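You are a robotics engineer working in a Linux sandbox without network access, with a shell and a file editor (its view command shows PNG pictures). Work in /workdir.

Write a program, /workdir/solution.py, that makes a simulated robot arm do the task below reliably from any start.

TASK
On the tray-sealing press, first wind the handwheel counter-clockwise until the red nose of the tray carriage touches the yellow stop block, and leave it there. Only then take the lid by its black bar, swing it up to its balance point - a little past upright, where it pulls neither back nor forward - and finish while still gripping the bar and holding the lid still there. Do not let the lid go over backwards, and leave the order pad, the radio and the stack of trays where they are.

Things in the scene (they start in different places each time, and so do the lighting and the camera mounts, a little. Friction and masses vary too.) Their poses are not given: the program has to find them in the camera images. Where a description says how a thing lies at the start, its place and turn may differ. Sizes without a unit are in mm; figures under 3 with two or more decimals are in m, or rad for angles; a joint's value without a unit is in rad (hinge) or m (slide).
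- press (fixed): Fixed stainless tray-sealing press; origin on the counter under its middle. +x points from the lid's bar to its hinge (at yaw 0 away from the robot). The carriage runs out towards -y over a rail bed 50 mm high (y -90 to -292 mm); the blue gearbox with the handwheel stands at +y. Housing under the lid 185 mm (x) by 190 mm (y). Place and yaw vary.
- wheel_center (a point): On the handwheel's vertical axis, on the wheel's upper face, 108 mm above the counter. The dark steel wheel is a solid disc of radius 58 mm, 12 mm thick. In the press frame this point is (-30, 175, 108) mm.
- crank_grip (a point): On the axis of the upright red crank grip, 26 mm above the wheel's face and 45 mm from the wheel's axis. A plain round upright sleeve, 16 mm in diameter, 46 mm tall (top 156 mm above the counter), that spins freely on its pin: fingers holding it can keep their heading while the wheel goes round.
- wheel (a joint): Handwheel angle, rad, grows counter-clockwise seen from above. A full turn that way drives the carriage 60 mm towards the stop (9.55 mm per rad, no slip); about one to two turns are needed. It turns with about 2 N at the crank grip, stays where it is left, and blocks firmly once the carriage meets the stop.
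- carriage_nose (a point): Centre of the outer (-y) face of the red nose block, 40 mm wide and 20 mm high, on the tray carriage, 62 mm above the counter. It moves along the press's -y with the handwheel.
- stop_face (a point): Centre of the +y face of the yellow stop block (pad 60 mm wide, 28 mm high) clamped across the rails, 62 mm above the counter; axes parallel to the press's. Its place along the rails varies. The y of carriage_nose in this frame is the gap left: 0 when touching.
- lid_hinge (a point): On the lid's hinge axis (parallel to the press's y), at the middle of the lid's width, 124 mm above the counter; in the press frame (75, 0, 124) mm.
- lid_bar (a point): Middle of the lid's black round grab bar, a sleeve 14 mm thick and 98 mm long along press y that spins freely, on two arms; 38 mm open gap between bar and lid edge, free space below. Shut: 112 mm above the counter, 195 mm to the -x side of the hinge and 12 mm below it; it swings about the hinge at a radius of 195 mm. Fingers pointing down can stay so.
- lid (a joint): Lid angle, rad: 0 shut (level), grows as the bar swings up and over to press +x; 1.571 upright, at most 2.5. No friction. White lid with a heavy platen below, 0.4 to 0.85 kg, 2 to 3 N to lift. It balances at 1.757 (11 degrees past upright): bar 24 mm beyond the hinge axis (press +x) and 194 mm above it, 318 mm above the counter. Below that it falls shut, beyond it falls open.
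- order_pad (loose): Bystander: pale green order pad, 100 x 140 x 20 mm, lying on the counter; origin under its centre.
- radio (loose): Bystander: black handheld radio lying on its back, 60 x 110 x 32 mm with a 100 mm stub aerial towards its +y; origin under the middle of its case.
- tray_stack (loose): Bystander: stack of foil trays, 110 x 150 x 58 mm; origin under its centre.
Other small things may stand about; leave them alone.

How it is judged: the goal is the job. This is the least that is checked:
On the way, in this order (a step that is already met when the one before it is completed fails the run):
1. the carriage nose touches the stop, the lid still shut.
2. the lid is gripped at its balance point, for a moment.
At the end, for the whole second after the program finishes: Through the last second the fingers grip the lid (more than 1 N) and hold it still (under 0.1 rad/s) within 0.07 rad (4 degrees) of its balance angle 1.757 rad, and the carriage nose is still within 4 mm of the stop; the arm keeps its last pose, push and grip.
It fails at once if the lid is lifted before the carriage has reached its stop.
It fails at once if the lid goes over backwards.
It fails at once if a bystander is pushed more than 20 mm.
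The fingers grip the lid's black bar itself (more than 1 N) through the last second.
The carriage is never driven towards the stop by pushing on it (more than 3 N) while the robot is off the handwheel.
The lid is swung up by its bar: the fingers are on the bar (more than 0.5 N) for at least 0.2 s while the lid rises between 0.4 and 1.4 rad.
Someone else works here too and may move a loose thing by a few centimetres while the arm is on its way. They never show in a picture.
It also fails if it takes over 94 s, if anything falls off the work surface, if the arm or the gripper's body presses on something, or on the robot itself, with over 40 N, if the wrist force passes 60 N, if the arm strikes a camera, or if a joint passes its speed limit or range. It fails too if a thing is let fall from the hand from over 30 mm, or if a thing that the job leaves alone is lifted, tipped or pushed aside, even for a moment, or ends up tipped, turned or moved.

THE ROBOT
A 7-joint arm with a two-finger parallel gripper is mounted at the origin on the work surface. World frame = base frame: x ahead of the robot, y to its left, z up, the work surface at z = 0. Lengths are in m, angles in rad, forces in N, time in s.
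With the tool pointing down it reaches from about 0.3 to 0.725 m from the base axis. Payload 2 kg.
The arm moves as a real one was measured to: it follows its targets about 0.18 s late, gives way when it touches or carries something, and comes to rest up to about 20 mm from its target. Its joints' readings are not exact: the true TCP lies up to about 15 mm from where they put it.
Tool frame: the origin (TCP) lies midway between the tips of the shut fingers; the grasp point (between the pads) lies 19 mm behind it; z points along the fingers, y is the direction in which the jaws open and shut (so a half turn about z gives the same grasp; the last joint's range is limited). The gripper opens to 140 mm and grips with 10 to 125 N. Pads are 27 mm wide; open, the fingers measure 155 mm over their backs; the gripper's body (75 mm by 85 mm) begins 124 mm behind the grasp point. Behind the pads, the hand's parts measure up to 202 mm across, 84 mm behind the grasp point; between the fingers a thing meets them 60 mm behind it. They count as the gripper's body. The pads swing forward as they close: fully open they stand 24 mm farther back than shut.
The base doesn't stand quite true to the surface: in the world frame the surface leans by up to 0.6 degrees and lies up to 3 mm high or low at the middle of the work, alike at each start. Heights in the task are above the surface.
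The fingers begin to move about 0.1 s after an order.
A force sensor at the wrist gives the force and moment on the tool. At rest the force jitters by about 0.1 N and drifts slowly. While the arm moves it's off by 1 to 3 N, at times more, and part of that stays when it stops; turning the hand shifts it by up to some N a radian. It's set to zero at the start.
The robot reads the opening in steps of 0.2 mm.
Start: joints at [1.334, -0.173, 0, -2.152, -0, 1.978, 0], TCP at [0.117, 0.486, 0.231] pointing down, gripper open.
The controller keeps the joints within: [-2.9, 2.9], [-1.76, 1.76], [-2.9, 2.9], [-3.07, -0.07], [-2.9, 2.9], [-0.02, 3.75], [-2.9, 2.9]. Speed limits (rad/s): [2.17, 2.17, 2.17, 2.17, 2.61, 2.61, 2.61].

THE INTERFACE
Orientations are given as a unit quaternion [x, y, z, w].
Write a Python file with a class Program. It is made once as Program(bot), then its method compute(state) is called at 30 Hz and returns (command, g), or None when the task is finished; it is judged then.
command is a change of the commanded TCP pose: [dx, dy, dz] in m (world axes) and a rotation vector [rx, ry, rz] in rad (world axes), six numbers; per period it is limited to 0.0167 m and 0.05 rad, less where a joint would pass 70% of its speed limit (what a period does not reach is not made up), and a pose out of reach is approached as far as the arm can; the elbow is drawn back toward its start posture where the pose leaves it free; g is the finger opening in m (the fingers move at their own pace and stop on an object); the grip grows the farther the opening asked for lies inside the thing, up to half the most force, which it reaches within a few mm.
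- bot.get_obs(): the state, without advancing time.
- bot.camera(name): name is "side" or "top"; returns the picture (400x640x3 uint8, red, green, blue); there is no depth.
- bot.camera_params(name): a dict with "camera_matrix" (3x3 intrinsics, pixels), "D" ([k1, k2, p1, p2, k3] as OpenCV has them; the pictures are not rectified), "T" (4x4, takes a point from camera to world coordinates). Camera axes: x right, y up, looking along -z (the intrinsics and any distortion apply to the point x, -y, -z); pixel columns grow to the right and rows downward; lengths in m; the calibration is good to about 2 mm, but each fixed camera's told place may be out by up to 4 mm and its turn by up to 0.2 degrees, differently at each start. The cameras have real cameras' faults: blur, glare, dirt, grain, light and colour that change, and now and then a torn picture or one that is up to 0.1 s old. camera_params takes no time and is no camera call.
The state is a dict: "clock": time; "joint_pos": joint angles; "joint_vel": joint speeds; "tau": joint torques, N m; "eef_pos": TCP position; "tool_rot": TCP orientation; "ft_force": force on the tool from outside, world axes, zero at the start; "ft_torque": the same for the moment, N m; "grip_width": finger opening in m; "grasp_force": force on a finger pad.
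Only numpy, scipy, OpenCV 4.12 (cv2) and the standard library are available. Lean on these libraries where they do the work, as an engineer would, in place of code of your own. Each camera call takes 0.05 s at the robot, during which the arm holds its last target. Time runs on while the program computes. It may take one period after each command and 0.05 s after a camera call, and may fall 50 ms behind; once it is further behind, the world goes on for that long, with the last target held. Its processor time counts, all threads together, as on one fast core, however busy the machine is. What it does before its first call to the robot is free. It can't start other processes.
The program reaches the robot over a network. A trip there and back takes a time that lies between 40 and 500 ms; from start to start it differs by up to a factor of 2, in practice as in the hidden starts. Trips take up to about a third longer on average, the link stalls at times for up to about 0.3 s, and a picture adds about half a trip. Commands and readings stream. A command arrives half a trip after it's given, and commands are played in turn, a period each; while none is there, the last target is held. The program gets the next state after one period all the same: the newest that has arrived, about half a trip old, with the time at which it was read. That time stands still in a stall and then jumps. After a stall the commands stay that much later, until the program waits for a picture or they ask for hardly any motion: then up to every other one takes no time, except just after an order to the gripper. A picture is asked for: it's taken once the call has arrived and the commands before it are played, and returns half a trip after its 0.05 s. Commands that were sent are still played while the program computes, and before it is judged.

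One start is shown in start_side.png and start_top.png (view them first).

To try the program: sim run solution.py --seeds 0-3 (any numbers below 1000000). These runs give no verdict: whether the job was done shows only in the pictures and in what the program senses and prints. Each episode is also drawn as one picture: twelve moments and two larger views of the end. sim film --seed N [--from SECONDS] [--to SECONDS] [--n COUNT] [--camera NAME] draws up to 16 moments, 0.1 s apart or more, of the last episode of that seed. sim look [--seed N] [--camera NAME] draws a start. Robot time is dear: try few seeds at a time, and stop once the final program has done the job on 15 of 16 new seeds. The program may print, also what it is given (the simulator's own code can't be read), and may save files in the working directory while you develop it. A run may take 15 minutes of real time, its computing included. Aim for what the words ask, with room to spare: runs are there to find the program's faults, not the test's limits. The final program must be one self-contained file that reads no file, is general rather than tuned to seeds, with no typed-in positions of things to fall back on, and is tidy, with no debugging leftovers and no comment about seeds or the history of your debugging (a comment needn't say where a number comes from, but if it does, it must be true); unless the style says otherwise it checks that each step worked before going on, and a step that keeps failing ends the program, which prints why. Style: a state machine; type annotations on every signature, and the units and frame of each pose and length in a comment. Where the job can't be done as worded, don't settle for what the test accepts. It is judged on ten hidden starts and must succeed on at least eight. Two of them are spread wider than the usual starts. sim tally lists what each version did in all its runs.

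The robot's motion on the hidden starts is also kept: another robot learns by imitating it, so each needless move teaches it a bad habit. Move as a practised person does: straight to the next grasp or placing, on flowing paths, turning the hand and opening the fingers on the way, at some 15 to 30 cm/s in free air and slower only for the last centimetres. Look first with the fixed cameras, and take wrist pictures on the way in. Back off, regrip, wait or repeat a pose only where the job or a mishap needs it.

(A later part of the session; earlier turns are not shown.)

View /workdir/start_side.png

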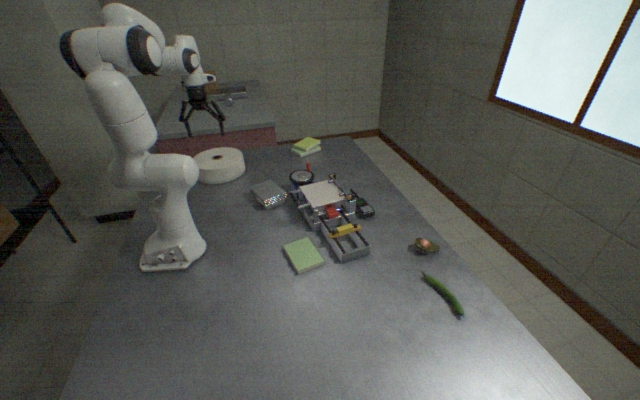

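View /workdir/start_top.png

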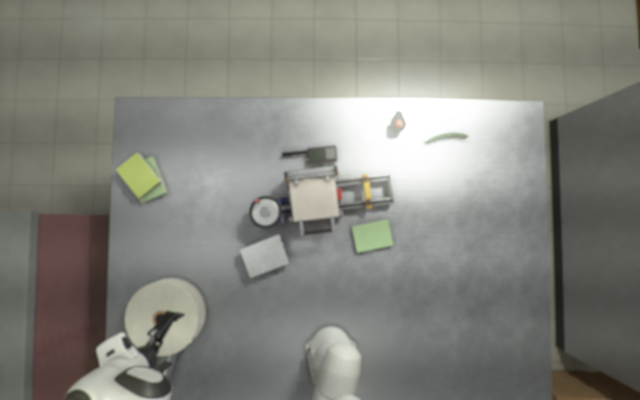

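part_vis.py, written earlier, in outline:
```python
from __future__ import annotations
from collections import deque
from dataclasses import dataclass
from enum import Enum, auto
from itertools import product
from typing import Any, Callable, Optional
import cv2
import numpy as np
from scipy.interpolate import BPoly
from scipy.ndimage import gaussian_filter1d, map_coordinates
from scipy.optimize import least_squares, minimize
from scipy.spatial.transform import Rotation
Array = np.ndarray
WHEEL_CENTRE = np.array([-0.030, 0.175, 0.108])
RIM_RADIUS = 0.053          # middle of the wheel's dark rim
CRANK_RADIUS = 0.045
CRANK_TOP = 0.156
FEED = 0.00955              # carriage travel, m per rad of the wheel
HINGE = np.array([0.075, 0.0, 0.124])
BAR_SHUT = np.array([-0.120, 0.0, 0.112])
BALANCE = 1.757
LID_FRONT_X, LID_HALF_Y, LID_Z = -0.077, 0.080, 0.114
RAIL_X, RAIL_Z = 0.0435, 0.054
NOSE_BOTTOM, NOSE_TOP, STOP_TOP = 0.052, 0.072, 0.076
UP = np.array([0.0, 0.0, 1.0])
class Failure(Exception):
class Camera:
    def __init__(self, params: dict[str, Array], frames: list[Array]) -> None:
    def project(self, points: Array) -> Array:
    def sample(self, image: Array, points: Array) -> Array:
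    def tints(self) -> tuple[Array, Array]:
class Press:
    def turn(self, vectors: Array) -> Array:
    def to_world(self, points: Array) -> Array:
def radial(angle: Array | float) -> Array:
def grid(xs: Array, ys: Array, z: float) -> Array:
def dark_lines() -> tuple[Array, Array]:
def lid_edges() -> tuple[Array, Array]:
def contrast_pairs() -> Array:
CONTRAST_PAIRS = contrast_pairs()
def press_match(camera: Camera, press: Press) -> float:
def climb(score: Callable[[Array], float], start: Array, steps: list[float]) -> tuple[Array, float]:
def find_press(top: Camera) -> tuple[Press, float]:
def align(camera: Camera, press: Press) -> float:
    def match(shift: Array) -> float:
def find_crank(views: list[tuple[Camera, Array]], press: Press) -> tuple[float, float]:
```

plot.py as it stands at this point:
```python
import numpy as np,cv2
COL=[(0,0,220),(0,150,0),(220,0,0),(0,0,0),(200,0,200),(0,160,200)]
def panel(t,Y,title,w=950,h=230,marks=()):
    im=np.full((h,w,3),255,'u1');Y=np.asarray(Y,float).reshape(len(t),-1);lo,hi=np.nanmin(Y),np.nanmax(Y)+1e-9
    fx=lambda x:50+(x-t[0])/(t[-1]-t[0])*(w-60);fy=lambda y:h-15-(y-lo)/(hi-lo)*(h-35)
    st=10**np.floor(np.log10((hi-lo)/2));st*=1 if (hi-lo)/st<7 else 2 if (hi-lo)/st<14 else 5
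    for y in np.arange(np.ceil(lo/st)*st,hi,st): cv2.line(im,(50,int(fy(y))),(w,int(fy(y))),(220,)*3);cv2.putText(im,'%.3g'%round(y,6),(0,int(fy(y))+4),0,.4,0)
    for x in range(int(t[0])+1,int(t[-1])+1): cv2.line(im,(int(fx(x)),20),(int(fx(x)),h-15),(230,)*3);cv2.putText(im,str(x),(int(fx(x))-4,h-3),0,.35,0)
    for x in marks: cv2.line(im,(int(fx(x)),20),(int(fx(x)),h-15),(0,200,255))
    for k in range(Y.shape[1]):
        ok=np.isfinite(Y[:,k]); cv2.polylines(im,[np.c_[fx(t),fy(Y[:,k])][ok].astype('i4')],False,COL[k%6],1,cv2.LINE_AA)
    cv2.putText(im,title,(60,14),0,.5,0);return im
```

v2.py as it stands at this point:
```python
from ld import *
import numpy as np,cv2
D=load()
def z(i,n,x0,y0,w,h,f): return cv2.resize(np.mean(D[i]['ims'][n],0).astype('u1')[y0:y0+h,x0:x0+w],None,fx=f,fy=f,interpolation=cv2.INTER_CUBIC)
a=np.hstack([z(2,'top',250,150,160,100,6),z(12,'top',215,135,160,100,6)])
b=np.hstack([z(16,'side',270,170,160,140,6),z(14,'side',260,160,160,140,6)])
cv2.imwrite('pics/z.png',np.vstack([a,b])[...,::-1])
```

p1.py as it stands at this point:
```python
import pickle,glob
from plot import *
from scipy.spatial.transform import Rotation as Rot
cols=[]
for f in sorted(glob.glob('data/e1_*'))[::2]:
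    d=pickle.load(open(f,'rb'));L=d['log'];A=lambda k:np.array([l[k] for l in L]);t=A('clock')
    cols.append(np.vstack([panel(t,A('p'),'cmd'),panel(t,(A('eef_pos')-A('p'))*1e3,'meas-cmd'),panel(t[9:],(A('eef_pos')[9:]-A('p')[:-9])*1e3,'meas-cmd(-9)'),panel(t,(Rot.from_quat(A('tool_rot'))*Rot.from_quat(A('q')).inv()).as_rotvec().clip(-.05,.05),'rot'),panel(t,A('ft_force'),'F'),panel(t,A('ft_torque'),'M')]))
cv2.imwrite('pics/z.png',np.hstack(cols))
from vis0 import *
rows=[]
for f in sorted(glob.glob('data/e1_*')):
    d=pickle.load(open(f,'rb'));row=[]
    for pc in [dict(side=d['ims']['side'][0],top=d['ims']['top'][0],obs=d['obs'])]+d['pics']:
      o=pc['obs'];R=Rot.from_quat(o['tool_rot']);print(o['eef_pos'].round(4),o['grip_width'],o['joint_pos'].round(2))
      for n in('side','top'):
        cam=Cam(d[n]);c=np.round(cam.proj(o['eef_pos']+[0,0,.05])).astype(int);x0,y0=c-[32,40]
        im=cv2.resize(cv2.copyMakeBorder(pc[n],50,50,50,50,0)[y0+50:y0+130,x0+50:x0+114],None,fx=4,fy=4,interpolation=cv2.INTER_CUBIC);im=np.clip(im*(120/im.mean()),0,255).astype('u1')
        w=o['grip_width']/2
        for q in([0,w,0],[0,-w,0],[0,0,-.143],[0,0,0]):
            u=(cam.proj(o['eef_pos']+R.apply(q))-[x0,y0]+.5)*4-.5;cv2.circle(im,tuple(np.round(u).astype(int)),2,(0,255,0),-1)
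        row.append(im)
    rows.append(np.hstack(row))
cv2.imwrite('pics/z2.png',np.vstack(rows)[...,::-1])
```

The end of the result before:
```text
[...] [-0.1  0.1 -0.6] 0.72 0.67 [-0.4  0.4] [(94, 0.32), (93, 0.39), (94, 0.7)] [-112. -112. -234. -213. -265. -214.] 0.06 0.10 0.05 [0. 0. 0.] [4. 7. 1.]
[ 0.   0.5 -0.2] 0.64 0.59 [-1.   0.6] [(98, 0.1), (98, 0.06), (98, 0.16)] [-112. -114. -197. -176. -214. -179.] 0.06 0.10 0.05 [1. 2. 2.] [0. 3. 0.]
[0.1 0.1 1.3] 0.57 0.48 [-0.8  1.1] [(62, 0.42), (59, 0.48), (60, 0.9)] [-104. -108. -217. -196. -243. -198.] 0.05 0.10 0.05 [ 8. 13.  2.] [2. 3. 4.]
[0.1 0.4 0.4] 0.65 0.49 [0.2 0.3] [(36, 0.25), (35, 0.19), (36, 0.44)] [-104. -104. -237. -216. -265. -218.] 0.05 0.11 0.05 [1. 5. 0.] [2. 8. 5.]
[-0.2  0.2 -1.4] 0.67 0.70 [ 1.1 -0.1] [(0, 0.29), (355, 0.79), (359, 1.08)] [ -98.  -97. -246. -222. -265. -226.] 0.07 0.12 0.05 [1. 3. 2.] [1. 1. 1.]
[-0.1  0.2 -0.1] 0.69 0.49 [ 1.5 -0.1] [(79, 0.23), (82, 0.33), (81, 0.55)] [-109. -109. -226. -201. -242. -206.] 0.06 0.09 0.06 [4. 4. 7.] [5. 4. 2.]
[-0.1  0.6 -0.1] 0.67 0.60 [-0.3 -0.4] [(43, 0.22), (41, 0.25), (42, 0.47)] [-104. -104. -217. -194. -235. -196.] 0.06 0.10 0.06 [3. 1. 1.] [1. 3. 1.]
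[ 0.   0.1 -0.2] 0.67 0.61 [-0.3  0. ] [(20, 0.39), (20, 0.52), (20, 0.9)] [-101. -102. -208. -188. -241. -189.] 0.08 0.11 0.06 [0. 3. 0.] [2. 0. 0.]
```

```bash
cd /workdir; cat > t2.py <<'E'
from part_vis import *
import pickle,glob
T=[]
for f in sorted(glob.glob('data/e1_*'))[:2]:
    d=pickle.load(open(f,'rb'));top,side=[Camera(d[n],d['ims'][n]) for n in('top','side')];p,_=find_press(top);align(side,p)
    for pc in d['pics'][::2]:
        o=pc['obs'];R=Rotation.from_quat(o['tool_rot'])
        Y,Z=np.meshgrid(np.arange(-.1,.1,.0004),np.arange(-.27,.03,.0004));G=np.stack([0*Y,-Y*np.sign(-R.apply([0,1,0])[0]),Z],-1)
        uv=side.project(o['eef_pos']+R.apply(G.reshape(-1,3))).reshape(*Y.shape,2).astype('f4')
        im=cv2.remap(pc['side'],uv[...,0],uv[...,1],cv2.INTER_CUBIC);im=np.clip(im*(130/im.mean()),0,255).astype('u1')
        for y in range(-80,100,20):u=int((y+100)/.4);im[::5,u]=(0,255,0);cv2.putText(im,str(y),(u,12),0,.4,(255,0,0))
        for z in range(-260,30,20):v=int((z+270)/.4);im[v,::5]=(0,255,0);cv2.putText(im,str(z),(0,v),0,.4,(255,0,0))
        T.append(im)
cv2.imwrite('pics/z.png',np.hstack(T)[...,::-1])
E
python3 t2.py
```

View /workdir/pics/z.png

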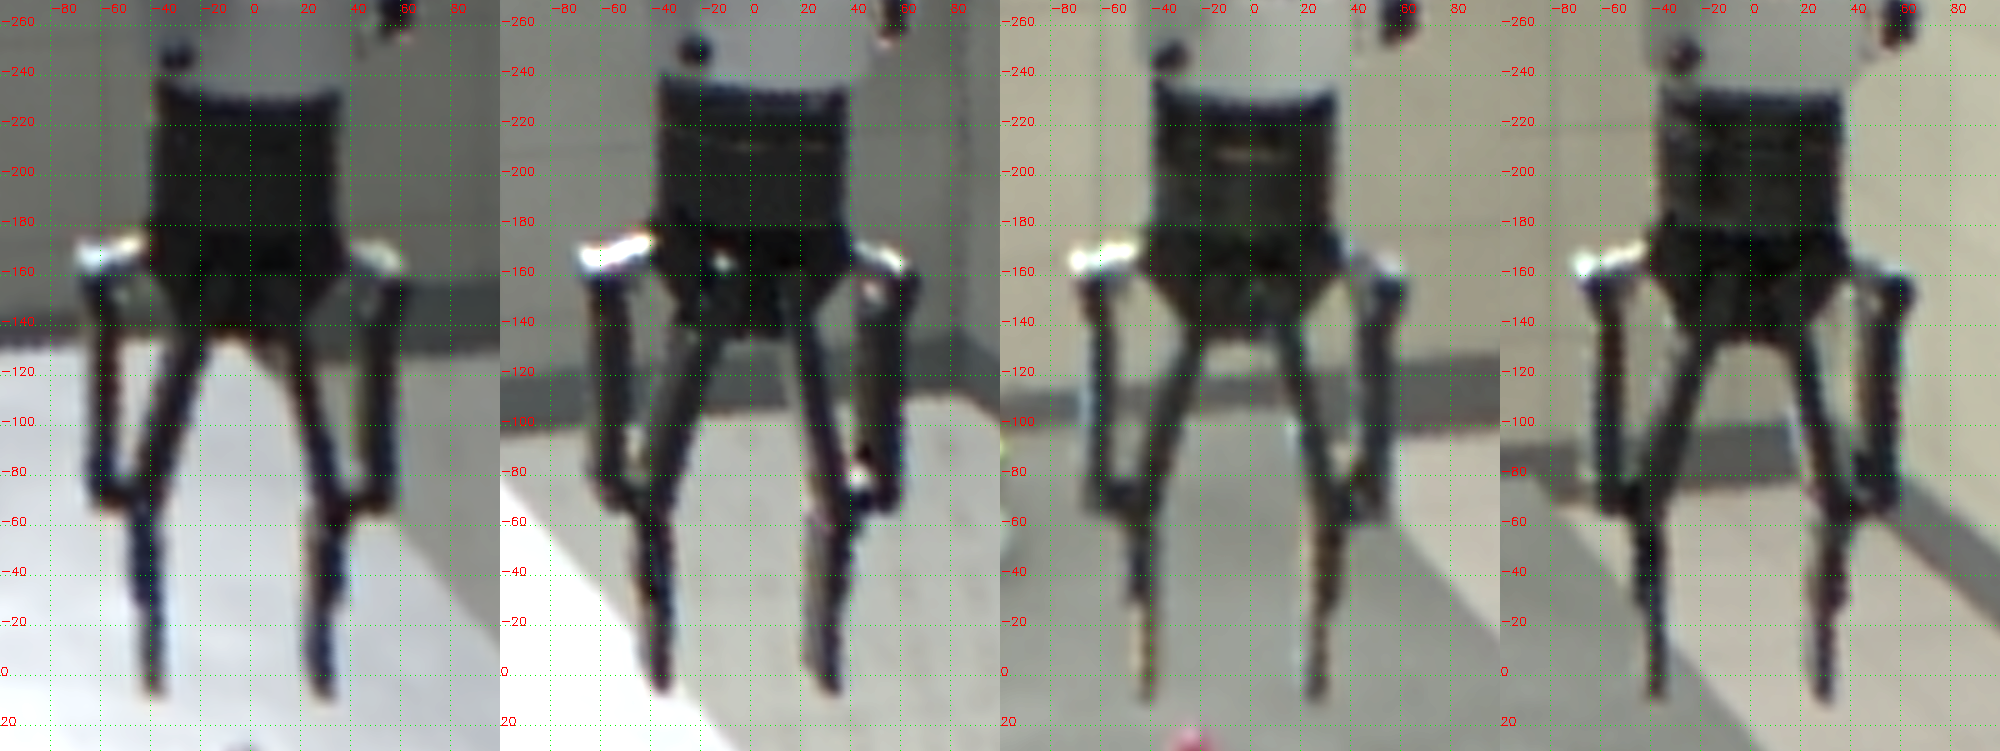

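```bash
cd /workdir; cat > part_ctl.py <<'E'


def nose_y(top: Camera, press: Press) -> float:
    """The y (m, press frame) of the carriage nose's face, seen from above."""
    return band_edges(top, top.tints()[0], press, NOSE_TOP, 0.012)[0]


def hand_solids(opening: float) -> list[Array]:
    """The gripper's dark parts as the corners of convex solids (m, tool frame) at an opening (m)."""
    def slab(half_x: float, outline: list[tuple[float, float]]) -> Array:
        return np.array([(x, y, z) for x in (-half_x, half_x) for y, z in outline])

    h = opening / 2
    tip = -0.024 * (opening / 0.140) ** 2
    ring = 0.0375 * radial(np.linspace(0.0, 2 * np.pi, 16, endpoint=False))
    finger = [
        slab(0.0135, [(h, tip), (h + 0.0075, tip), (h + 0.014, tip - 0.068), (h, tip - 0.068)]),
        slab(0.0175, [(h + 0.003, tip - 0.066), (h + 0.014, tip - 0.070), (0.020, -0.155), (0.008, -0.150)]),
        slab(0.0135, [(h + 0.021, tip - 0.068), (h + 0.034, tip - 0.072), (0.069, -0.160), (0.055, -0.160)])]
    return [np.vstack([ring - 0.178 * UP, ring - 0.228 * UP]),
            slab(0.030, [(0.042, -0.175), (0.020, -0.143), (-0.020, -0.143), (-0.042, -0.175)]),
            *finger, *(solid * [1, -1, 1] for solid in finger)]


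def find_hand(side: Camera, picture: Array, tcp: Array, rotation: Rotation,
              opening: float) -> tuple[Array, float]:
    """The hand's offset (m, world) across the line of sight from the given TCP, and the match.

    The gripper's outline is matched against what has turned darker than the scene behind it.
    """
    zoom, search = 4, 8                                 # cells per px; px each way
    outlines = [side.project(tcp + rotation.apply(solid)) for solid in hand_solids(opening)]
    low = np.floor(np.vstack(outlines).min(axis=0)).astype(int) - 4
    size = np.ceil(np.vstack(outlines).max(axis=0)).astype(int) + 5 - low
    template = np.zeros(size[::-1] * zoom, np.float32)
    for outline in outlines:
        cv2.fillConvexPoly(template, cv2.convexHull(np.int32((outline - low + 0.5) * zoom * 16 - 8)), 1.0, shift=4)
    template = cv2.GaussianBlur(template, (0, 0), 0.6 * zoom)

    def window(image: Array) -> Array:
        return cv2.getRectSubPix(np.float32(image.mean(axis=2)), (size + 2 * search).tolist(),
                                 (low + (size - 1) / 2).tolist())

    now, before = window(picture), window(side.scene)
    before *= np.median(picture[::4, ::4].mean(axis=2) / (side.scene[::4, ::4].mean(axis=2) + 0.5))
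    black = np.percentile(now, 5)
    cover = np.clip((before - now) / np.maximum(before - black, 0.2 * np.median(before)), 0.0, 1.0)
    cover = cv2.resize(np.float32(cover), None, fx=zoom, fy=zoom, interpolation=cv2.INTER_LINEAR)
    _, match, _, corner = cv2.minMaxLoc(cv2.matchTemplate(cover, template, cv2.TM_CCOEFF_NORMED))
    middle = tcp + rotation.apply([0.0, 0.0, -0.09])
    pixels_per_m = (side.project(middle + 0.001 * np.eye(3)) - side.project(middle)).T / 0.001
    return np.linalg.pinv(pixels_per_m) @ (np.array(corner) / zoom - search), match


# ---------------------------------------------------------------- motion

Pose = tuple[Array, Rotation]       # grasp point (m, arm frame) and tool orientation

PERIOD = 1 / 30                     # s
GRASP_POINT = np.array([0.0, 0.0, -0.019])      # m, tool frame
FREE_SPEED, SWING_SPEED = 0.28, 0.18            # m/s
SPEED_UP, SLOW_DOWN = 0.6, 0.35                 # m/s^2
TURN_RATE = 1.35                                # rad/s, the hand's peak


def hand_down(jaw_heading: float, near: Rotation) -> Rotation:
    """Fingers down with the jaws along a heading (rad, world), by the shorter turn from near."""
    options = [Rotation.from_euler("xz", [np.pi, jaw_heading + k * np.pi / 2]) for k in (1, -1)]
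    return min(options, key=lambda option: (option * near.inv()).magnitude())


def ease(fraction: Array | float) -> Array:
    """A smooth step from 0 to 1."""
    fraction = np.clip(fraction, 0.0, 1.0)
    return fraction * fraction * (3 - 2 * fraction)


def pace(length: float, speed: float, least_time: float = 0.0) -> Array:
    """The share of a path (m) covered after each period, from rest to rest, at up to speed (m/s)."""
    covered = length * ease(np.linspace(0.0, 1.0, 200))
    middle = (covered[1:] + covered[:-1]) / 2
    speeds = np.minimum(speed, np.sqrt(2 * np.minimum(SPEED_UP * middle, SLOW_DOWN * (length - middle))))
    times = np.r_[0.0, np.cumsum(np.diff(covered) / speeds)]
    periods = int(np.ceil(max(times[-1], least_time) / PERIOD))
    return np.interp(np.arange(1, periods + 1) / periods, times / times[-1], covered / length)


def glide(start: Pose, via: list[Array], end: Pose, speed: float = FREE_SPEED) -> deque[Pose]:
    """One pose per period along a Bezier curve with control points via (m, arm frame)."""
    curve = BPoly(np.array([start[0], *via, end[0]])[:, None], [0.0, 1.0])
    knots = np.linspace(0.0, 1.0, 200)
    covered = np.r_[0.0, np.cumsum(np.linalg.norm(np.diff(curve(knots), axis=0), axis=1) + 1e-9)]
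    turn = (end[1] * start[1].inv()).as_rotvec()
    turning_share = 0.8
    shares = pace(covered[-1], speed, 1.5 * np.linalg.norm(turn) / TURN_RATE / turning_share)
    turned = ease(np.arange(1, len(shares) + 1) / len(shares) / turning_share)
    return deque(zip(curve(np.interp(shares, covered / covered[-1], knots)),
                     Rotation.from_rotvec(np.outer(turned, turn)) * start[1]))


def bar_from_hinge(lid: Array | float) -> Array:
    """The bar's place relative to the hinge (m, press axes) at lid angles (rad)."""
    return Rotation.from_rotvec(np.multiply.outer(lid, [0.0, 1.0, 0.0])).apply(BAR_SHUT - HINGE)


class Arm:
    """The arm's latest readings, and the goal pose it is steered to through its lag and sag."""

    def __init__(self, state: dict[str, Any]) -> None:
        self.readings: deque[tuple[float, Array, Array]] = deque(maxlen=30)     # time, point, force
        self.force_zero = np.zeros(3)                   # N, world axes
        self.read(state)
        self.goal: Pose = (self.point, self.rotation)
        self.trim = np.zeros(3)                         # m, added to the goal to make up for sag
        self.opening = self.width                       # m, as ordered
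        self.path: deque[Pose] = deque()
        self.trail: deque[Array] = deque([self.point], maxlen=24)       # the latest goal points
        self.target: Pose = (np.array(state["eef_pos"]), self.rotation)  # commanded TCP, arm frame

    def read(self, state: dict[str, Any]) -> None:
        """Take in a state; in a stall of the link it is not fresh."""
        self.fresh = not self.readings or state["clock"] > self.readings[-1][0]
        self.rotation = Rotation.from_quat(state["tool_rot"])
        self.point = state["eef_pos"] + self.rotation.apply(GRASP_POINT)        # m, arm frame
        self.width = float(state["grip_width"])         # m
        self.squeeze = float(state["grasp_force"])      # N
        if self.fresh:
            self.readings.append((float(state["clock"]), self.point, np.array(state["ft_force"])))

    def force(self, count: int = 3) -> Array:
        """The outside force on the tool (N, world axes), averaged over the latest readings."""
        return np.mean([force for _, _, force in list(self.readings)[-count:]], axis=0) - self.force_zero

    def speed(self) -> float:
        """The grasp point's speed (m/s) over the latest readings."""
        (then, was, _), (now, point, _) = self.readings[max(-5, -len(self.readings))], self.readings[-1]
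        return float(np.linalg.norm(point - was) / max(now - then, PERIOD))

    def at_rest(self, speed: float = 0.015) -> bool:
        """Whether the path is played out and the arm has slowed below speed (m/s)."""
        return self.fresh and not self.path and self.speed() < speed

    def steer(self) -> None:
        """In free air, trim away the distance from the goal's trail, and at rest from the goal."""
        if self.fresh:
            trail = np.array(self.trail)
            if self.at_rest(0.03):
                error = self.goal[0] - self.point
            else:
                error = trail[np.linalg.norm(trail - self.point, axis=1).argmin()] - self.point
            self.trim = np.clip(self.trim + 1.5 * PERIOD * np.clip(error, -0.01, 0.01), -0.03, 0.03)

    def anchor(self) -> None:
        """Drop the path and make the arm's own place the goal."""
        self.path.clear()
        self.goal = (self.point, self.goal[1])

    def command(self) -> tuple[Array, float]:
        """Advance along the path; returns this period's change of target and the opening."""
        if self.path:
            self.goal = self.path.popleft()
        point, rotation = self.goal
        self.trail.append(point)
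        move = point + self.trim - rotation.apply(GRASP_POINT) - self.target[0]
        turn = (rotation * self.target[1].inv()).as_rotvec()
        move *= 0.012 / max(np.linalg.norm(move), 0.012)
        turn *= 0.048 / max(np.linalg.norm(turn), 0.048)
        self.target = (self.target[0] + move, Rotation.from_rotvec(turn) * self.target[1])
        return np.r_[move, turn], self.opening


# ---------------------------------------------------------------- the job

CRANK_GRASP_Z, CRANK_HOVER_Z = 0.142, 0.200     # m, the grasp point's height above the counter
CRANK_OPENING, BAR_OPENING = 0.060, 0.044       # m
CRANK_THICKNESS, BAR_THICKNESS = 0.016, 0.014   # m
WIND_RATE, CREEP_RATE, WIND_ACCEL = 3.2, 0.9, 6.0       # rad/s, rad/s, rad/s^2
STOP_FORCE, BUMP_FORCE, OVERLOAD = 7.0, 10.0, 35.0      # N
MAX_RETRIES = 3
STATE_TIMEOUT = 20.0                            # s


class State(Enum):
    LOOK = auto()
    REACH_CRANK = auto()
    LOWER_TO_CRANK = auto()
    GRIP_CRANK = auto()
    WIND = auto()
    RELEASE_CRANK = auto()
    RETREAT = auto()
    REACH_BAR = auto()
    GRIP_BAR = auto()
    SWING = auto()
    BALANCE = auto()
    DONE = auto()


class Program:
    """The state machine: each state has a method that runs once a period and names the next state."""

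    def __init__(self, bot: Any) -> None:
        self.bot = bot
        self.arm = Arm(bot.get_obs())
        self.home = self.arm.goal
        self.state = State.LOOK
        self.ticks = 0                      # periods spent in this state
        self.retries = 0
        self.offset = np.zeros(3)           # m: a point in the world frame less the same in the arm frame

    def compute(self, state: dict[str, Any]) -> Optional[tuple[Array, float]]:
        self.arm.read(state)
        try:
            if self.ticks * PERIOD > STATE_TIMEOUT:
                raise Failure("it took too long")
            following = getattr(self, self.state.name.lower())()
        except Failure as failure:
            print(f"Stopped in {self.state.name}: {failure}")
            return None
        self.ticks += 1
        if following is not None:
            self.state, self.ticks = following, 0
        return None if self.state is State.DONE else self.arm.command()

    def retry(self, reason: str, state: State) -> State:
        """Count a mishap and go to the state that mends it; too many end the program."""
        self.retries += 1
        if self.retries > MAX_RETRIES:
            raise Failure(reason)
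        print(f"{self.state.name}: {reason}; trying again")
        self.arm.anchor()
        self.ticks = 0
        return state

    def crank_point(self, z: float) -> Array:
        """The point (m, arm frame) on the crank's axis at height z (m) above the counter."""
        foot = self.press.to_world(WHEEL_CENTRE) * [1, 1, 0] + CRANK_RADIUS * radial(self.crank)
        return foot + z * UP - self.offset

    def holds(self, thickness: float) -> bool:
        """Whether the fingers squeeze a thing of this thickness (m)."""
        return self.arm.squeeze > 5.0 and abs(self.arm.width - thickness) < 0.006

    def look(self) -> Optional[State]:
        """Find the press, the crank and the gap to be wound shut."""
        self.top, self.side = (
            Camera(self.bot.camera_params(name), [self.bot.camera(name) for _ in range(count)])
            for name, count in (("top", 3), ("side", 2)))
        self.press, match = find_press(self.top)
        if match < 0.3 or align(self.side, self.press) < 0.15:
            return self.retry("the press is not to be seen", State.LOOK)
        (top_red, top_yellow), (side_red, side_yellow) = self.top.tints(), self.side.tints()
        self.crank, clarity = find_crank([(self.top, top_red), (self.side, side_red)], self.press)  # rad, world
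        if clarity < 0.05:
            return self.retry("the crank is not to be seen", State.LOOK)
        self.stop = band_edges(self.top, top_yellow, self.press, STOP_TOP, 0.02)[1]     # y in m, press frame
        nose = min(band_edges(self.top, top_red, self.press, NOSE_TOP, 0.012)[0],
                   band_edges(self.side, side_red, self.press, NOSE_BOTTOM, 0.012)[0])
        self.crank_end = self.crank + (nose - self.stop) / FEED         # rad, world
        return State.REACH_CRANK

    def reach_crank(self) -> Optional[State]:
        """Go over the crank and see where the hand truly is.

        The jaws lie along the side camera's line of sight: they take up the error it cannot see.
        """
        arm = self.arm
        if self.ticks == 0:
            hover = self.crank_point(CRANK_HOVER_Z)
            sight = hover - self.side.position
            self.sight = sight / np.linalg.norm(sight)      # unit vector, world
            arm.path = glide(arm.goal, [hover + 0.05 * UP],
                             (hover, hand_down(np.arctan2(sight[1], sight[0]), arm.goal[1])))
            arm.opening = CRANK_OPENING
        arm.steer()
        if not arm.at_rest(0.03):
            return None
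        picture = self.bot.camera("side")
        arm.read(self.bot.get_obs())
        tcp = arm.point - arm.rotation.apply(GRASP_POINT)
        offset, match = find_hand(self.side, picture, tcp, arm.rotation, arm.width)
        if match < 0.4 or np.linalg.norm(offset) > 0.028:
            return self.retry("the hand is not to be seen", State.REACH_CRANK)
        self.offset = offset
        arm.force_zero += arm.force()
        return State.LOWER_TO_CRANK

    def lower_to_crank(self) -> Optional[State]:
        """Bring the open fingers down around the crank."""
        arm = self.arm
        if self.ticks == 0:
            arm.path = glide(arm.goal, [self.crank_point(CRANK_TOP + 0.03)],
                             (self.crank_point(CRANK_GRASP_Z), arm.goal[1]))
        arm.steer()
        if arm.force()[2] > BUMP_FORCE:
            return self.retry("the fingers met something", State.RETREAT)
        return State.GRIP_CRANK if not arm.path and np.linalg.norm(arm.goal[0] - arm.point) < 0.008 else None

    def grip_crank(self) -> Optional[State]:
        """Shut the fingers on the crank."""
        arm = self.arm
        arm.opening = 0.0
        if arm.width > 0.03:
            arm.steer()
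        if self.holds(CRANK_THICKNESS):
            return State.WIND
        if arm.width < 0.005 or self.ticks * PERIOD > 2.5:
            return self.retry("the fingers missed the crank", State.RETREAT)
        return None

    def wind(self) -> Optional[State]:
        """Turn the wheel, slowly over the last stretch, until it blocks."""
        arm = self.arm
        if self.ticks == 0:
            self.axis = arm.goal[0] - CRANK_RADIUS * radial(self.crank)     # m, arm frame
            self.axis_guess = self.axis[:2].copy()
            self.track: list[Array] = []                # where the crank has been: x, y in m, arm frame
            self.lead, self.rate = self.crank, 0.0      # the goal's heading (rad) and its rate (rad/s)
        if arm.fresh:
            self.track.append(arm.point[:2])
            self.fit_axis()
        spoke = arm.point - self.axis
        self.crank += np.angle(complex(*spoke[:2]) * np.exp(-1j * self.crank))
        force = arm.force()
        if not self.holds(CRANK_THICKNESS):
            return self.retry("the crank slipped from the fingers", State.RETREAT)
        if -force @ radial(self.crank + np.pi / 2) > STOP_FORCE and arm.at_rest(0.012):
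            return State.RELEASE_CRANK
        if np.linalg.norm(force) > OVERLOAD:
            return self.retry("the wheel jams", State.RETREAT)

        to_go = max(self.crank_end - 0.25 - self.lead, 0.0)
        rate = min(WIND_RATE, np.sqrt(CREEP_RATE ** 2 + WIND_ACCEL * to_go))
        if self.lead - self.crank > 0.8 + 0.3 * self.rate:
            rate = 0.0
        self.rate += np.clip(rate - self.rate, -2 * WIND_ACCEL * PERIOD, WIND_ACCEL * PERIOD)
        self.lead += self.rate * PERIOD
        arm.goal = (self.axis + CRANK_RADIUS * radial(self.lead), arm.goal[1])
        return None

    def fit_axis(self) -> None:
        """Refine the wheel's axis from the circle that the hand is led on."""
        track = np.array(self.track)

        def misfit(axis: Array) -> Array:
            return np.r_[np.linalg.norm(track - axis, axis=1) - CRANK_RADIUS, 1.5 * (axis - self.axis_guess)]

        self.axis[:2] = least_squares(misfit, self.axis[:2], method="lm", max_nfev=10).x

    def release_crank(self) -> Optional[State]:
        """Ease off, let go, and check that the carriage is at the stop."""
        arm = self.arm
        if self.ticks == 0:
            arm.path = glide(arm.goal, [], (arm.point, arm.goal[1]))
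        if self.ticks == 4:
            arm.opening = BAR_OPENING
        if arm.path or self.ticks <= 4:
            return None
        if arm.opening and self.ticks and not hasattr(self, "gap"):
            view = Camera(self.bot.camera_params("top"), [self.bot.camera("top")])
            self.gap = min(nose_y(view, self.press) - self.stop, (self.crank_end - self.crank) * FEED)
            self.gaps = (nose_y(view, self.press) - self.stop, (self.crank_end - self.crank) * FEED)
        if arm.width < BAR_OPENING - 0.012:
            return None
        if self.gap > 0.006:
            return self.retry("the wheel blocked short of the stop", State.RETREAT)
        error = (self.press.to_world(WHEEL_CENTRE) - self.offset - self.axis)[:2]
        self.offset = self.offset + self.sight * (error @ self.sight[:2]) / (self.sight[:2] @ self.sight[:2])
        return State.REACH_BAR

    def retreat(self) -> Optional[State]:
        """After a mishap at the crank: let go and clear the cameras' view."""
        arm = self.arm
        if self.ticks == 0:
            arm.opening = CRANK_OPENING
            above = arm.goal[0] + 0.12 * UP
            arm.path = deque([arm.goal] * 15) + glide(arm.goal, [above, above, above], self.home)
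        return State.LOOK if arm.at_rest() else None

    def reach_bar(self) -> Optional[State]:
        """Arc up and over to the bar, and come down with one finger in the gap behind it."""
        arm = self.arm
        if self.ticks == 0:
            bar = self.press.to_world(BAR_SHUT) - self.offset
            over_start, over_bar = (np.r_[point[:2], 0.225] for point in (arm.goal[0], bar))
            arm.path = glide(arm.goal, [over_start, over_start, over_bar, over_bar, bar + 0.06 * UP],
                             (bar, hand_down(self.press.yaw, arm.goal[1])))
            arm.opening = BAR_OPENING
        arm.steer()
        if self.ticks > 15 and arm.force()[2] > BUMP_FORCE:
            return self.retry("the fingers met something", State.REACH_BAR)
        return State.GRIP_BAR if not arm.path and np.linalg.norm(arm.goal[0] - arm.point) < 0.008 else None

    def grip_bar(self) -> Optional[State]:
        """Shut the fingers on the bar."""
        arm = self.arm
        arm.opening = 0.0
        if arm.width > 0.03:
            arm.steer()
        if self.holds(BAR_THICKNESS):
            return State.SWING
        if arm.width < 0.005 or self.ticks * PERIOD > 2.5:
            return self.retry("the fingers missed the bar", State.REACH_BAR)
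        return None

    def lid_angle(self) -> float:
        """The lid's angle (rad) by the hand's place about the hinge."""
        shut = bar_from_hinge(0.0)
        spoke = self.arm.point - self.hinge
        ahead = spoke @ radial(self.press.yaw)
        return float(np.arctan2(spoke[2], -ahead) - np.arctan2(shut[2], -shut[0]))

    def swing(self) -> Optional[State]:
        """Carry the bar round the hinge; where the reach is long, the hand leans with the lid."""
        arm = self.arm
        if self.ticks == 0:
            self.hinge = arm.point - self.press.turn(bar_from_hinge(0.0))       # m, arm frame
            arm.trim = arm.trim + arm.goal[0] - arm.point
            shares = pace(BALANCE * np.linalg.norm(BAR_SHUT - HINGE), SWING_SPEED)
            points = self.hinge + self.press.turn(bar_from_hinge(BALANCE * shares))
            lean = np.arcsin(np.clip((np.linalg.norm(points[-1, :2]) - 0.65) / 0.33, 0.0, 0.55))
            leaning = Rotation.from_rotvec(np.outer(lean * ease(shares), radial(self.press.yaw - np.pi / 2)))
            arm.path = deque(zip(points, leaning * arm.goal[1]))
        self.check_bar()
        return State.BALANCE if arm.at_rest(0.03) else None

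    def check_bar(self) -> None:
        """End the program if the bar is lost or the lid does not follow."""
        if not self.holds(BAR_THICKNESS):
            raise Failure("the bar slipped from the fingers")
        if np.linalg.norm(self.arm.force()) > OVERLOAD:
            raise Failure("the lid jams")

    def balance(self) -> Optional[State]:
        """Ease the lid the last bit to its balance angle and hold it there."""
        arm = self.arm
        self.check_bar()
        error = BALANCE - self.lid_angle()
        if abs(error) < 0.012:
            return State.DONE if arm.at_rest(0.004) else None
        if arm.fresh:
            onward = self.press.turn(np.cross([0.0, 1.0, 0.0], bar_from_hinge(BALANCE)))    # m per rad
            arm.trim = arm.trim + 2.0 * PERIOD * error * onward
        return None
E
cat > part_dev.py <<'E'


import pickle as _pk, time as _tm
_Base = Program
class _Bot:
    def __init__(s, bot, d): s.b, s.d = bot, d
    def get_obs(s): return s.b.get_obs()
    def camera_params(s, n): s.d[n] = s.b.camera_params(n); return s.d[n]
    def camera(s, n):
        im = s.b.camera(n); s.d['pics'].append((s.state, n, im, s.b.get_obs())); return im
class Program(_Base):
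    def __init__(s, bot):
        s.d = {'log': [], 'pics': []}; _Base.__init__(s, _Bot(bot, s.d)); s.after = 0
    def compute(s, st):
        if not s.after:
            s.bot.state = was = s.state.name
            out = _Base.compute(s, st)
            s.d['log'].append(dict(st, state=was, goal=s.arm.goal[0], trim=s.arm.trim.copy(), point=s.arm.point, F=s.arm.force(), crank=getattr(s, 'crank', np.nan), lead=getattr(s, 'lead', np.nan),
                lid=s.lid_angle() if hasattr(s, 'hinge') else np.nan))
            if out is not None: return out
            s.bot.state = 'END'; s.bot.camera('side'); s.bot.camera('top')
        s.after += 1
        if s.after < 25:
            s.d['log'].append(dict(s.d['log'][-1], **st)); s.arm.read(st); s.d['log'][-1].update(state='AFTER', point=s.arm.point, lid=s.lid_angle() if hasattr(s, 'hinge') else np.nan)
            return np.zeros(6), s.arm.opening
        for k in ('offset', 'axis', 'hinge', 'crank_end', 'gaps', 'stop'): s.d[k] = getattr(s, k, None)
        s.d['press'] = (s.press.x, s.press.y, s.press.yaw); s.d['shift'] = s.side.shift
        name = '/workdir/data/r_%d.pkl' % (_tm.time_ns() // 1000000); _pk.dump(s.d, open(name, 'wb'))
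        print(name, s.state.name, np.round(s.d['press'], 3), 'off', (s.offset * 1e3).round(1), 'gaps', s.d['gaps'] and np.round(np.array(s.d['gaps']) * 1e3, 1), 'lid %.3f' % s.d['log'][-1]['lid'])
        return None
E
cat part_vis.py part_ctl.py part_dev.py > dev.py; sim run dev.py --seeds 0-1
cat > pr.py <<'E'
import pickle,glob,sys
from plot import *
cols=[]
fs=sorted(glob.glob('data/r_*'))
for f in [fs[int(a)] for a in sys.argv[1:]]:
    d=pickle.load(open(f,'rb'));L=d['log'][1:];A=lambda k:np.array([l[k] for l in L]);t=A('clock');s=A('state');m=t[1:][s[1:]!=s[:-1]]
    print(f,[(a,round(b,2)) for a,b in zip(s[1:][s[1:]!=s[:-1]].tolist(),m.tolist())])
    P=lambda Y,n:panel(t,Y,n,marks=m,h=200)
    v=np.linalg.norm(A('point')[4:]-A('point')[:-4],axis=1)/np.maximum(t[4:]-t[:-4],.03)
    cols.append(np.vstack([P(np.r_[0,0,v,0,0],'speed'),P(((A('point')-A('goal'))*1e3).clip(-25,25),'meas-goal'),P(A('trim')*1e3,'trim'),P(A('F'),'F'),P(A('ft_torque'),'M'),P(np.c_[A('grip_width').clip(0,.07)*1e3,A('grasp_force')],'grip'),P(np.c_[A('lead')-A('crank'),A('lid')],'lead, lid')]))
cv2.imwrite('pics/z.png',np.hstack(cols))
E
python3 pr.py -2 -1
```

View /workdir/pics/z.png

```text
seed 0: ran (20.72 s, 0.2 s of it while the program computed)
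  peaks (forces smoothed over 0.04 s; joint_speed as a share of its limit): {'wrist_N': 12.25, 'joint_speed': 0.58}
  printed:
    /workdir/data/r_1799223707441.pkl DONE [ 0.619 -0.01  -0.233] off [-5.3  1.  -4.3] gaps [ 1.  -4.9] lid 1.760
seed 1: ran (21.02 s, 0.23 s of it while the program computed)
  peaks (forces smoothed over 0.04 s; joint_speed as a share of its limit): {'wrist_N': 11.56, 'joint_speed': 0.33}
  printed:
    /workdir/data/r_1799223709843.pkl DONE [0.585 0.022 0.24 ] off [-5.9  2.7  1.8] gaps [-0.5 -7.1] lid 1.756
seed 0 drawn, picture: /workdir/pics/film_25_0.png
seed 1 drawn, picture: /workdir/pics/film_25_1.png
2 run
data/r_1799223707441.pkl [('LOWER_TO_CRANK', 4.41), ('GRIP_CRANK', 5.24), ('WIND', 5.63), ('RELEASE_CRANK', 10.04), ('REACH_BAR', 10.85), ('GRIP_BAR', 13.18), ('SWING', 13.55), ('BALANCE', 16.25), ('AFTER', 18.15)]
data/r_1799223709843.pkl [('LOWER_TO_CRANK', 4.01), ('GRIP_CRANK', 4.91), ('WIND', 5.32), ('RELEASE_CRANK', 10.52), ('REACH_BAR', 11.22), ('GRIP_BAR', 13.36), ('SWING', 13.72), ('BALANCE', 16.49), ('AFTER', 18.46)]
```

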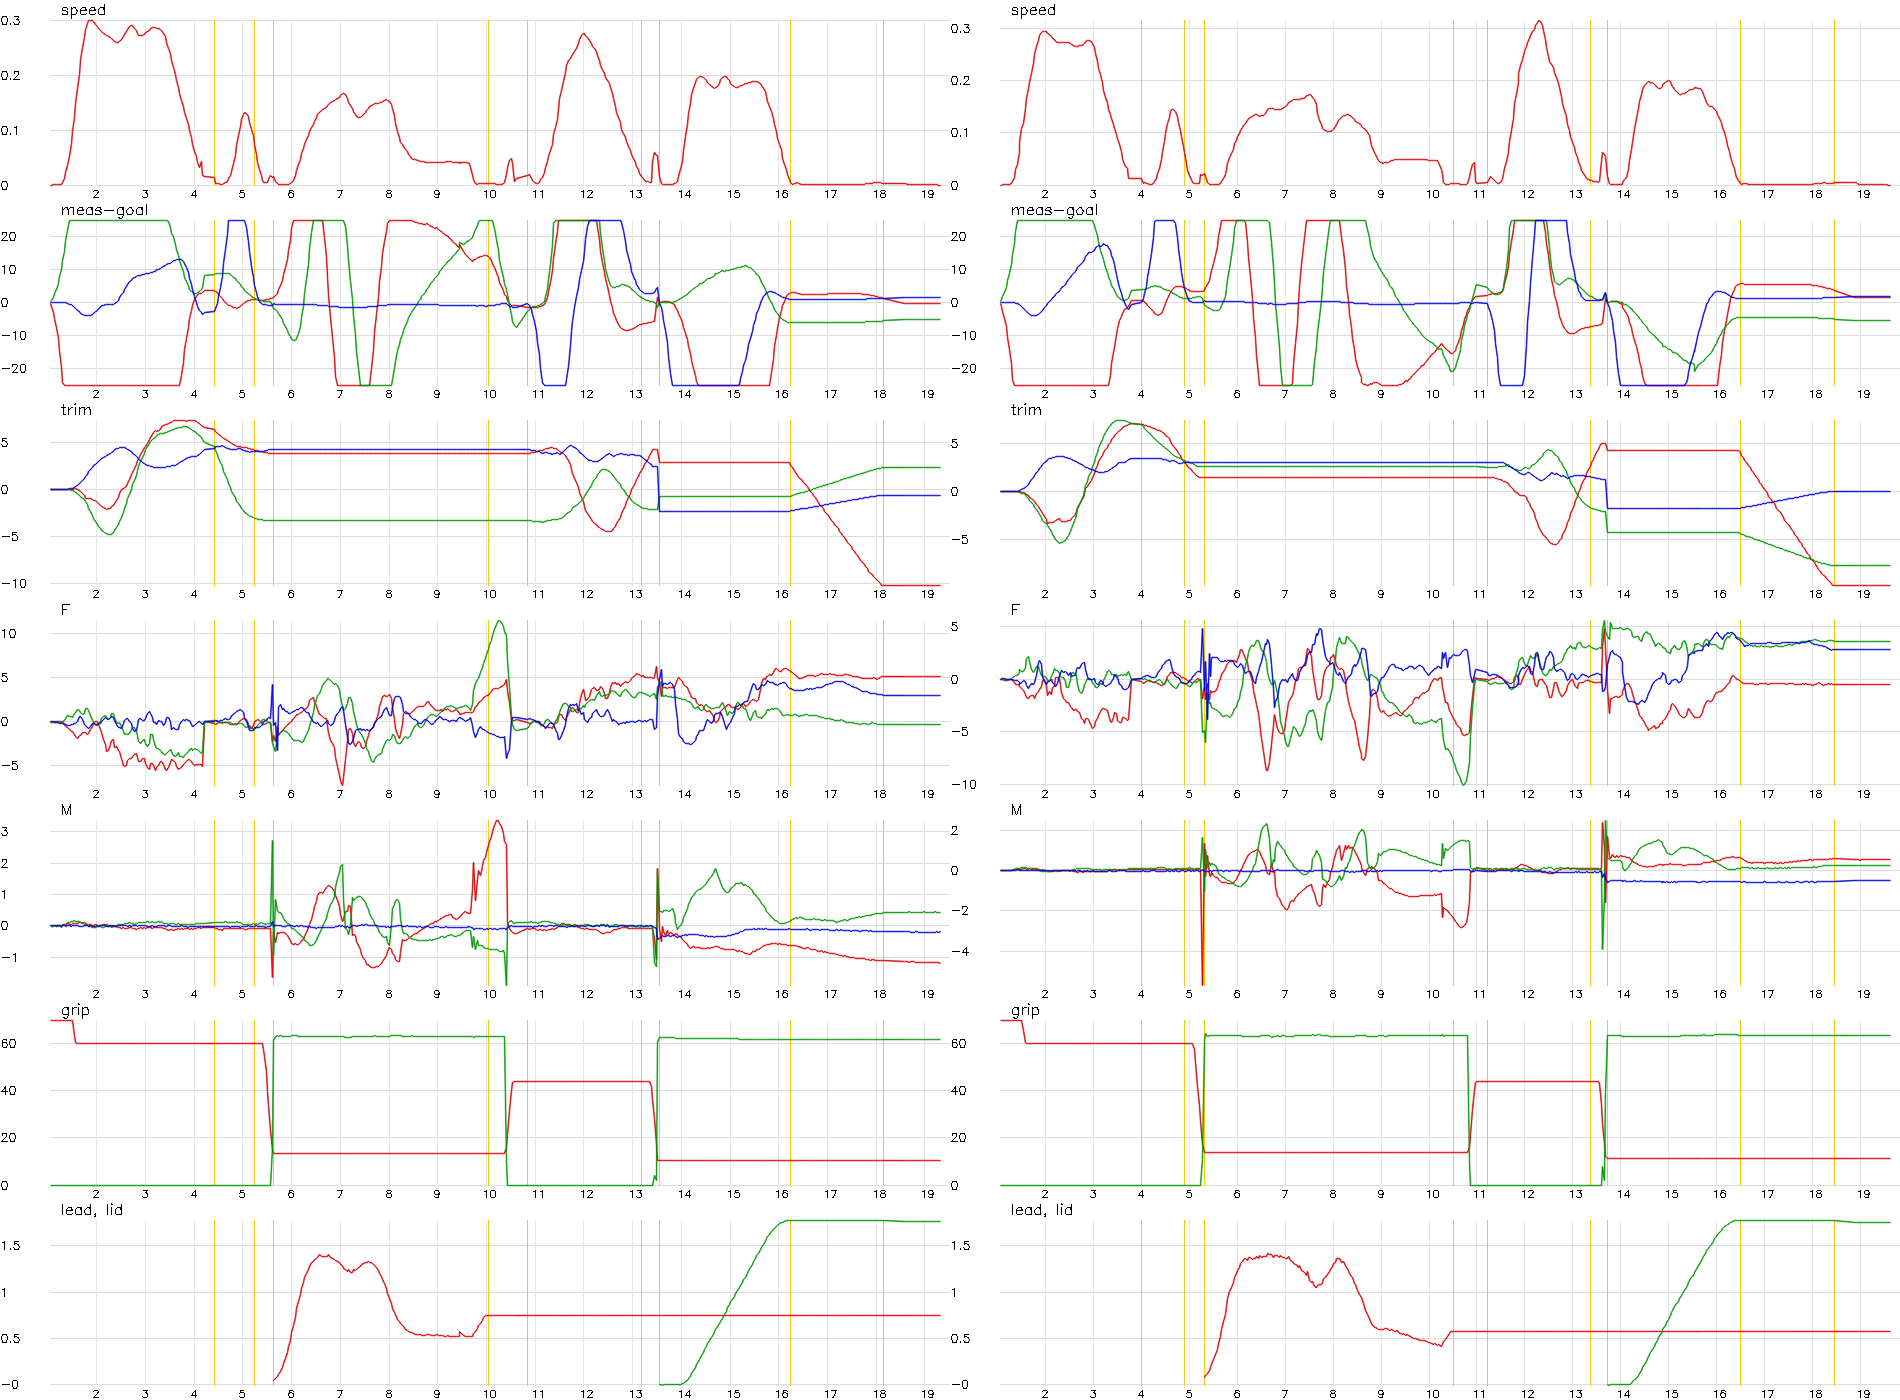

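View /workdir/pics/film_25_0.png

```bash
cd /workdir; cat > ov.py <<'E'
exec(open('part_vis.py').read()+open('part_ctl.py').read())
import pickle,glob,sys
def setup(f):
    d=pickle.load(open(f,'rb'))
    top,side=[Camera(d[n],[p[2] for p in d['pics'] if p[0]=='LOOK' and p[1]==n]) for n in('top','side')];side.shift=d['shift']
    return d,top,side,Press(*d['press'])
def crop(cam,im,c,w,h,f,polys):
    x0,y0=np.round(cam.project(c)).astype(int)-[w//2,h//2]
    im=cv2.resize(cv2.copyMakeBorder(im,99,99,99,99,0)[y0+99:y0+99+h,x0+99:x0+99+w],None,fx=f,fy=f,interpolation=cv2.INTER_CUBIC);im=np.clip(im*(125/im.mean()),0,255).astype('u1')
    for P,hull in polys:
        u=np.int32(((cam.project(P)-[x0,y0]+.5)*f-.5)*16)
        cv2.polylines(im,[cv2.convexHull(u) if hull else u],True,(0,255,0),1,cv2.LINE_AA,4)
    return im
def lidpoly(p,a):
    R=Rotation.from_rotvec([0,a,0]);f=lambda P:p.to_world(R.apply(np.array(P)-HINGE)+HINGE)
    return [(f([[-.077,-.08,.114],[-.077,.08,.114],[.065,.08,.114],[.065,-.08,.114]]),0),(f([[-.077,-.055,.112],[-.12,-.055,.112],[-.12,.055,.112],[-.077,.055,.112]]),0)]
if __name__=='__main__':
  fs=sorted(glob.glob('data/r_*'));rows=[]
  for f in [fs[int(a)] for a in sys.argv[1:]]:
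    d,top,side,p=setup(f);row=[]
    for st,n,im,o in [[q for q in d['pics'] if q[0]==s and q[1]=='side'][-1] for s in('REACH_CRANK','END')]:
        R=Rotation.from_quat(o['tool_rot']);off,m=find_hand(side,im,o['eef_pos'],R,o['grip_width']);print(f,st,(off*1e3).round(1),round(m,2))
        c=o['eef_pos']+[0,0,.08] if st!='END' else o['eef_pos']
        row.append(crop(side,im,c,60 if st!='END' else 100,120,4,[(o['eef_pos']+off+R.apply(s),1) for s in hand_solids(o['grip_width'])]+(lidpoly(p,BALANCE) if st=='END' else [])))
    row.append(crop(side,im,p.to_world(np.array([.05,-.05,.2])),80,120,4,[]))
    rows.append(np.hstack(row))
  if len(rows)%2: rows.append(rows[0]*0)
  cv2.imwrite('pics/z2.png',np.vstack([np.hstack(rows[i:i+2]) for i in range(0,len(rows),2)])[...,::-1])
E
python3 ov.py -2 -1
```

View /workdir/pics/z2.png

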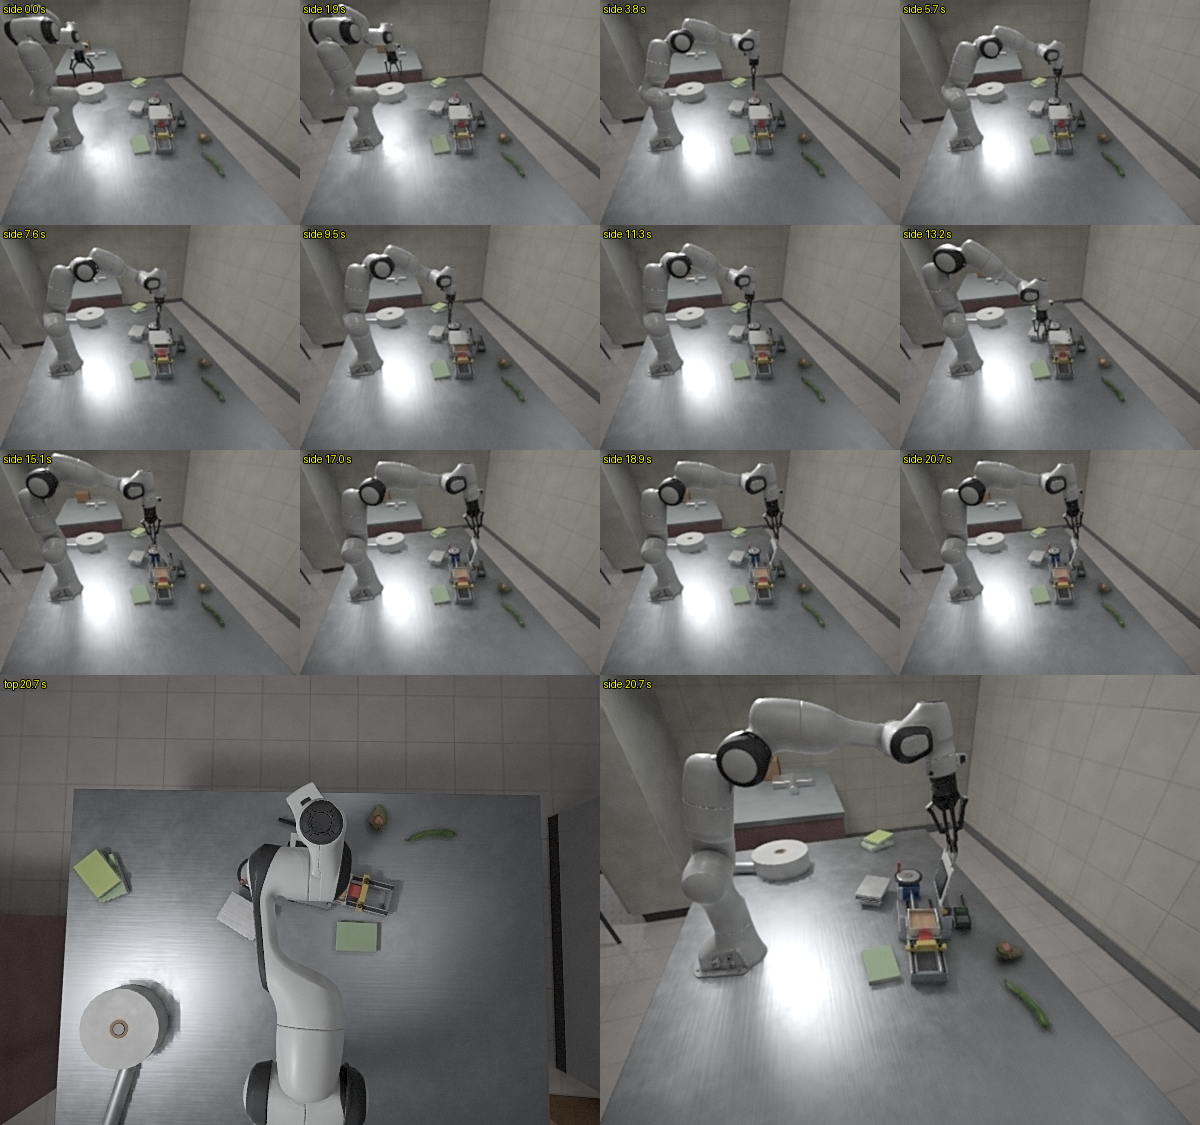

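```text
data/r_1799223707441.pkl REACH_CRANK [-5.5  0.1 -3.8] 0.83
data/r_1799223707441.pkl END [-4.7  1.5 -1.7] 0.85
data/r_1799223709843.pkl REACH_CRANK [-6.   2.   2.1] 0.81
data/r_1799223709843.pkl END [-0.1 -0.6 -1.6] 0.81
```

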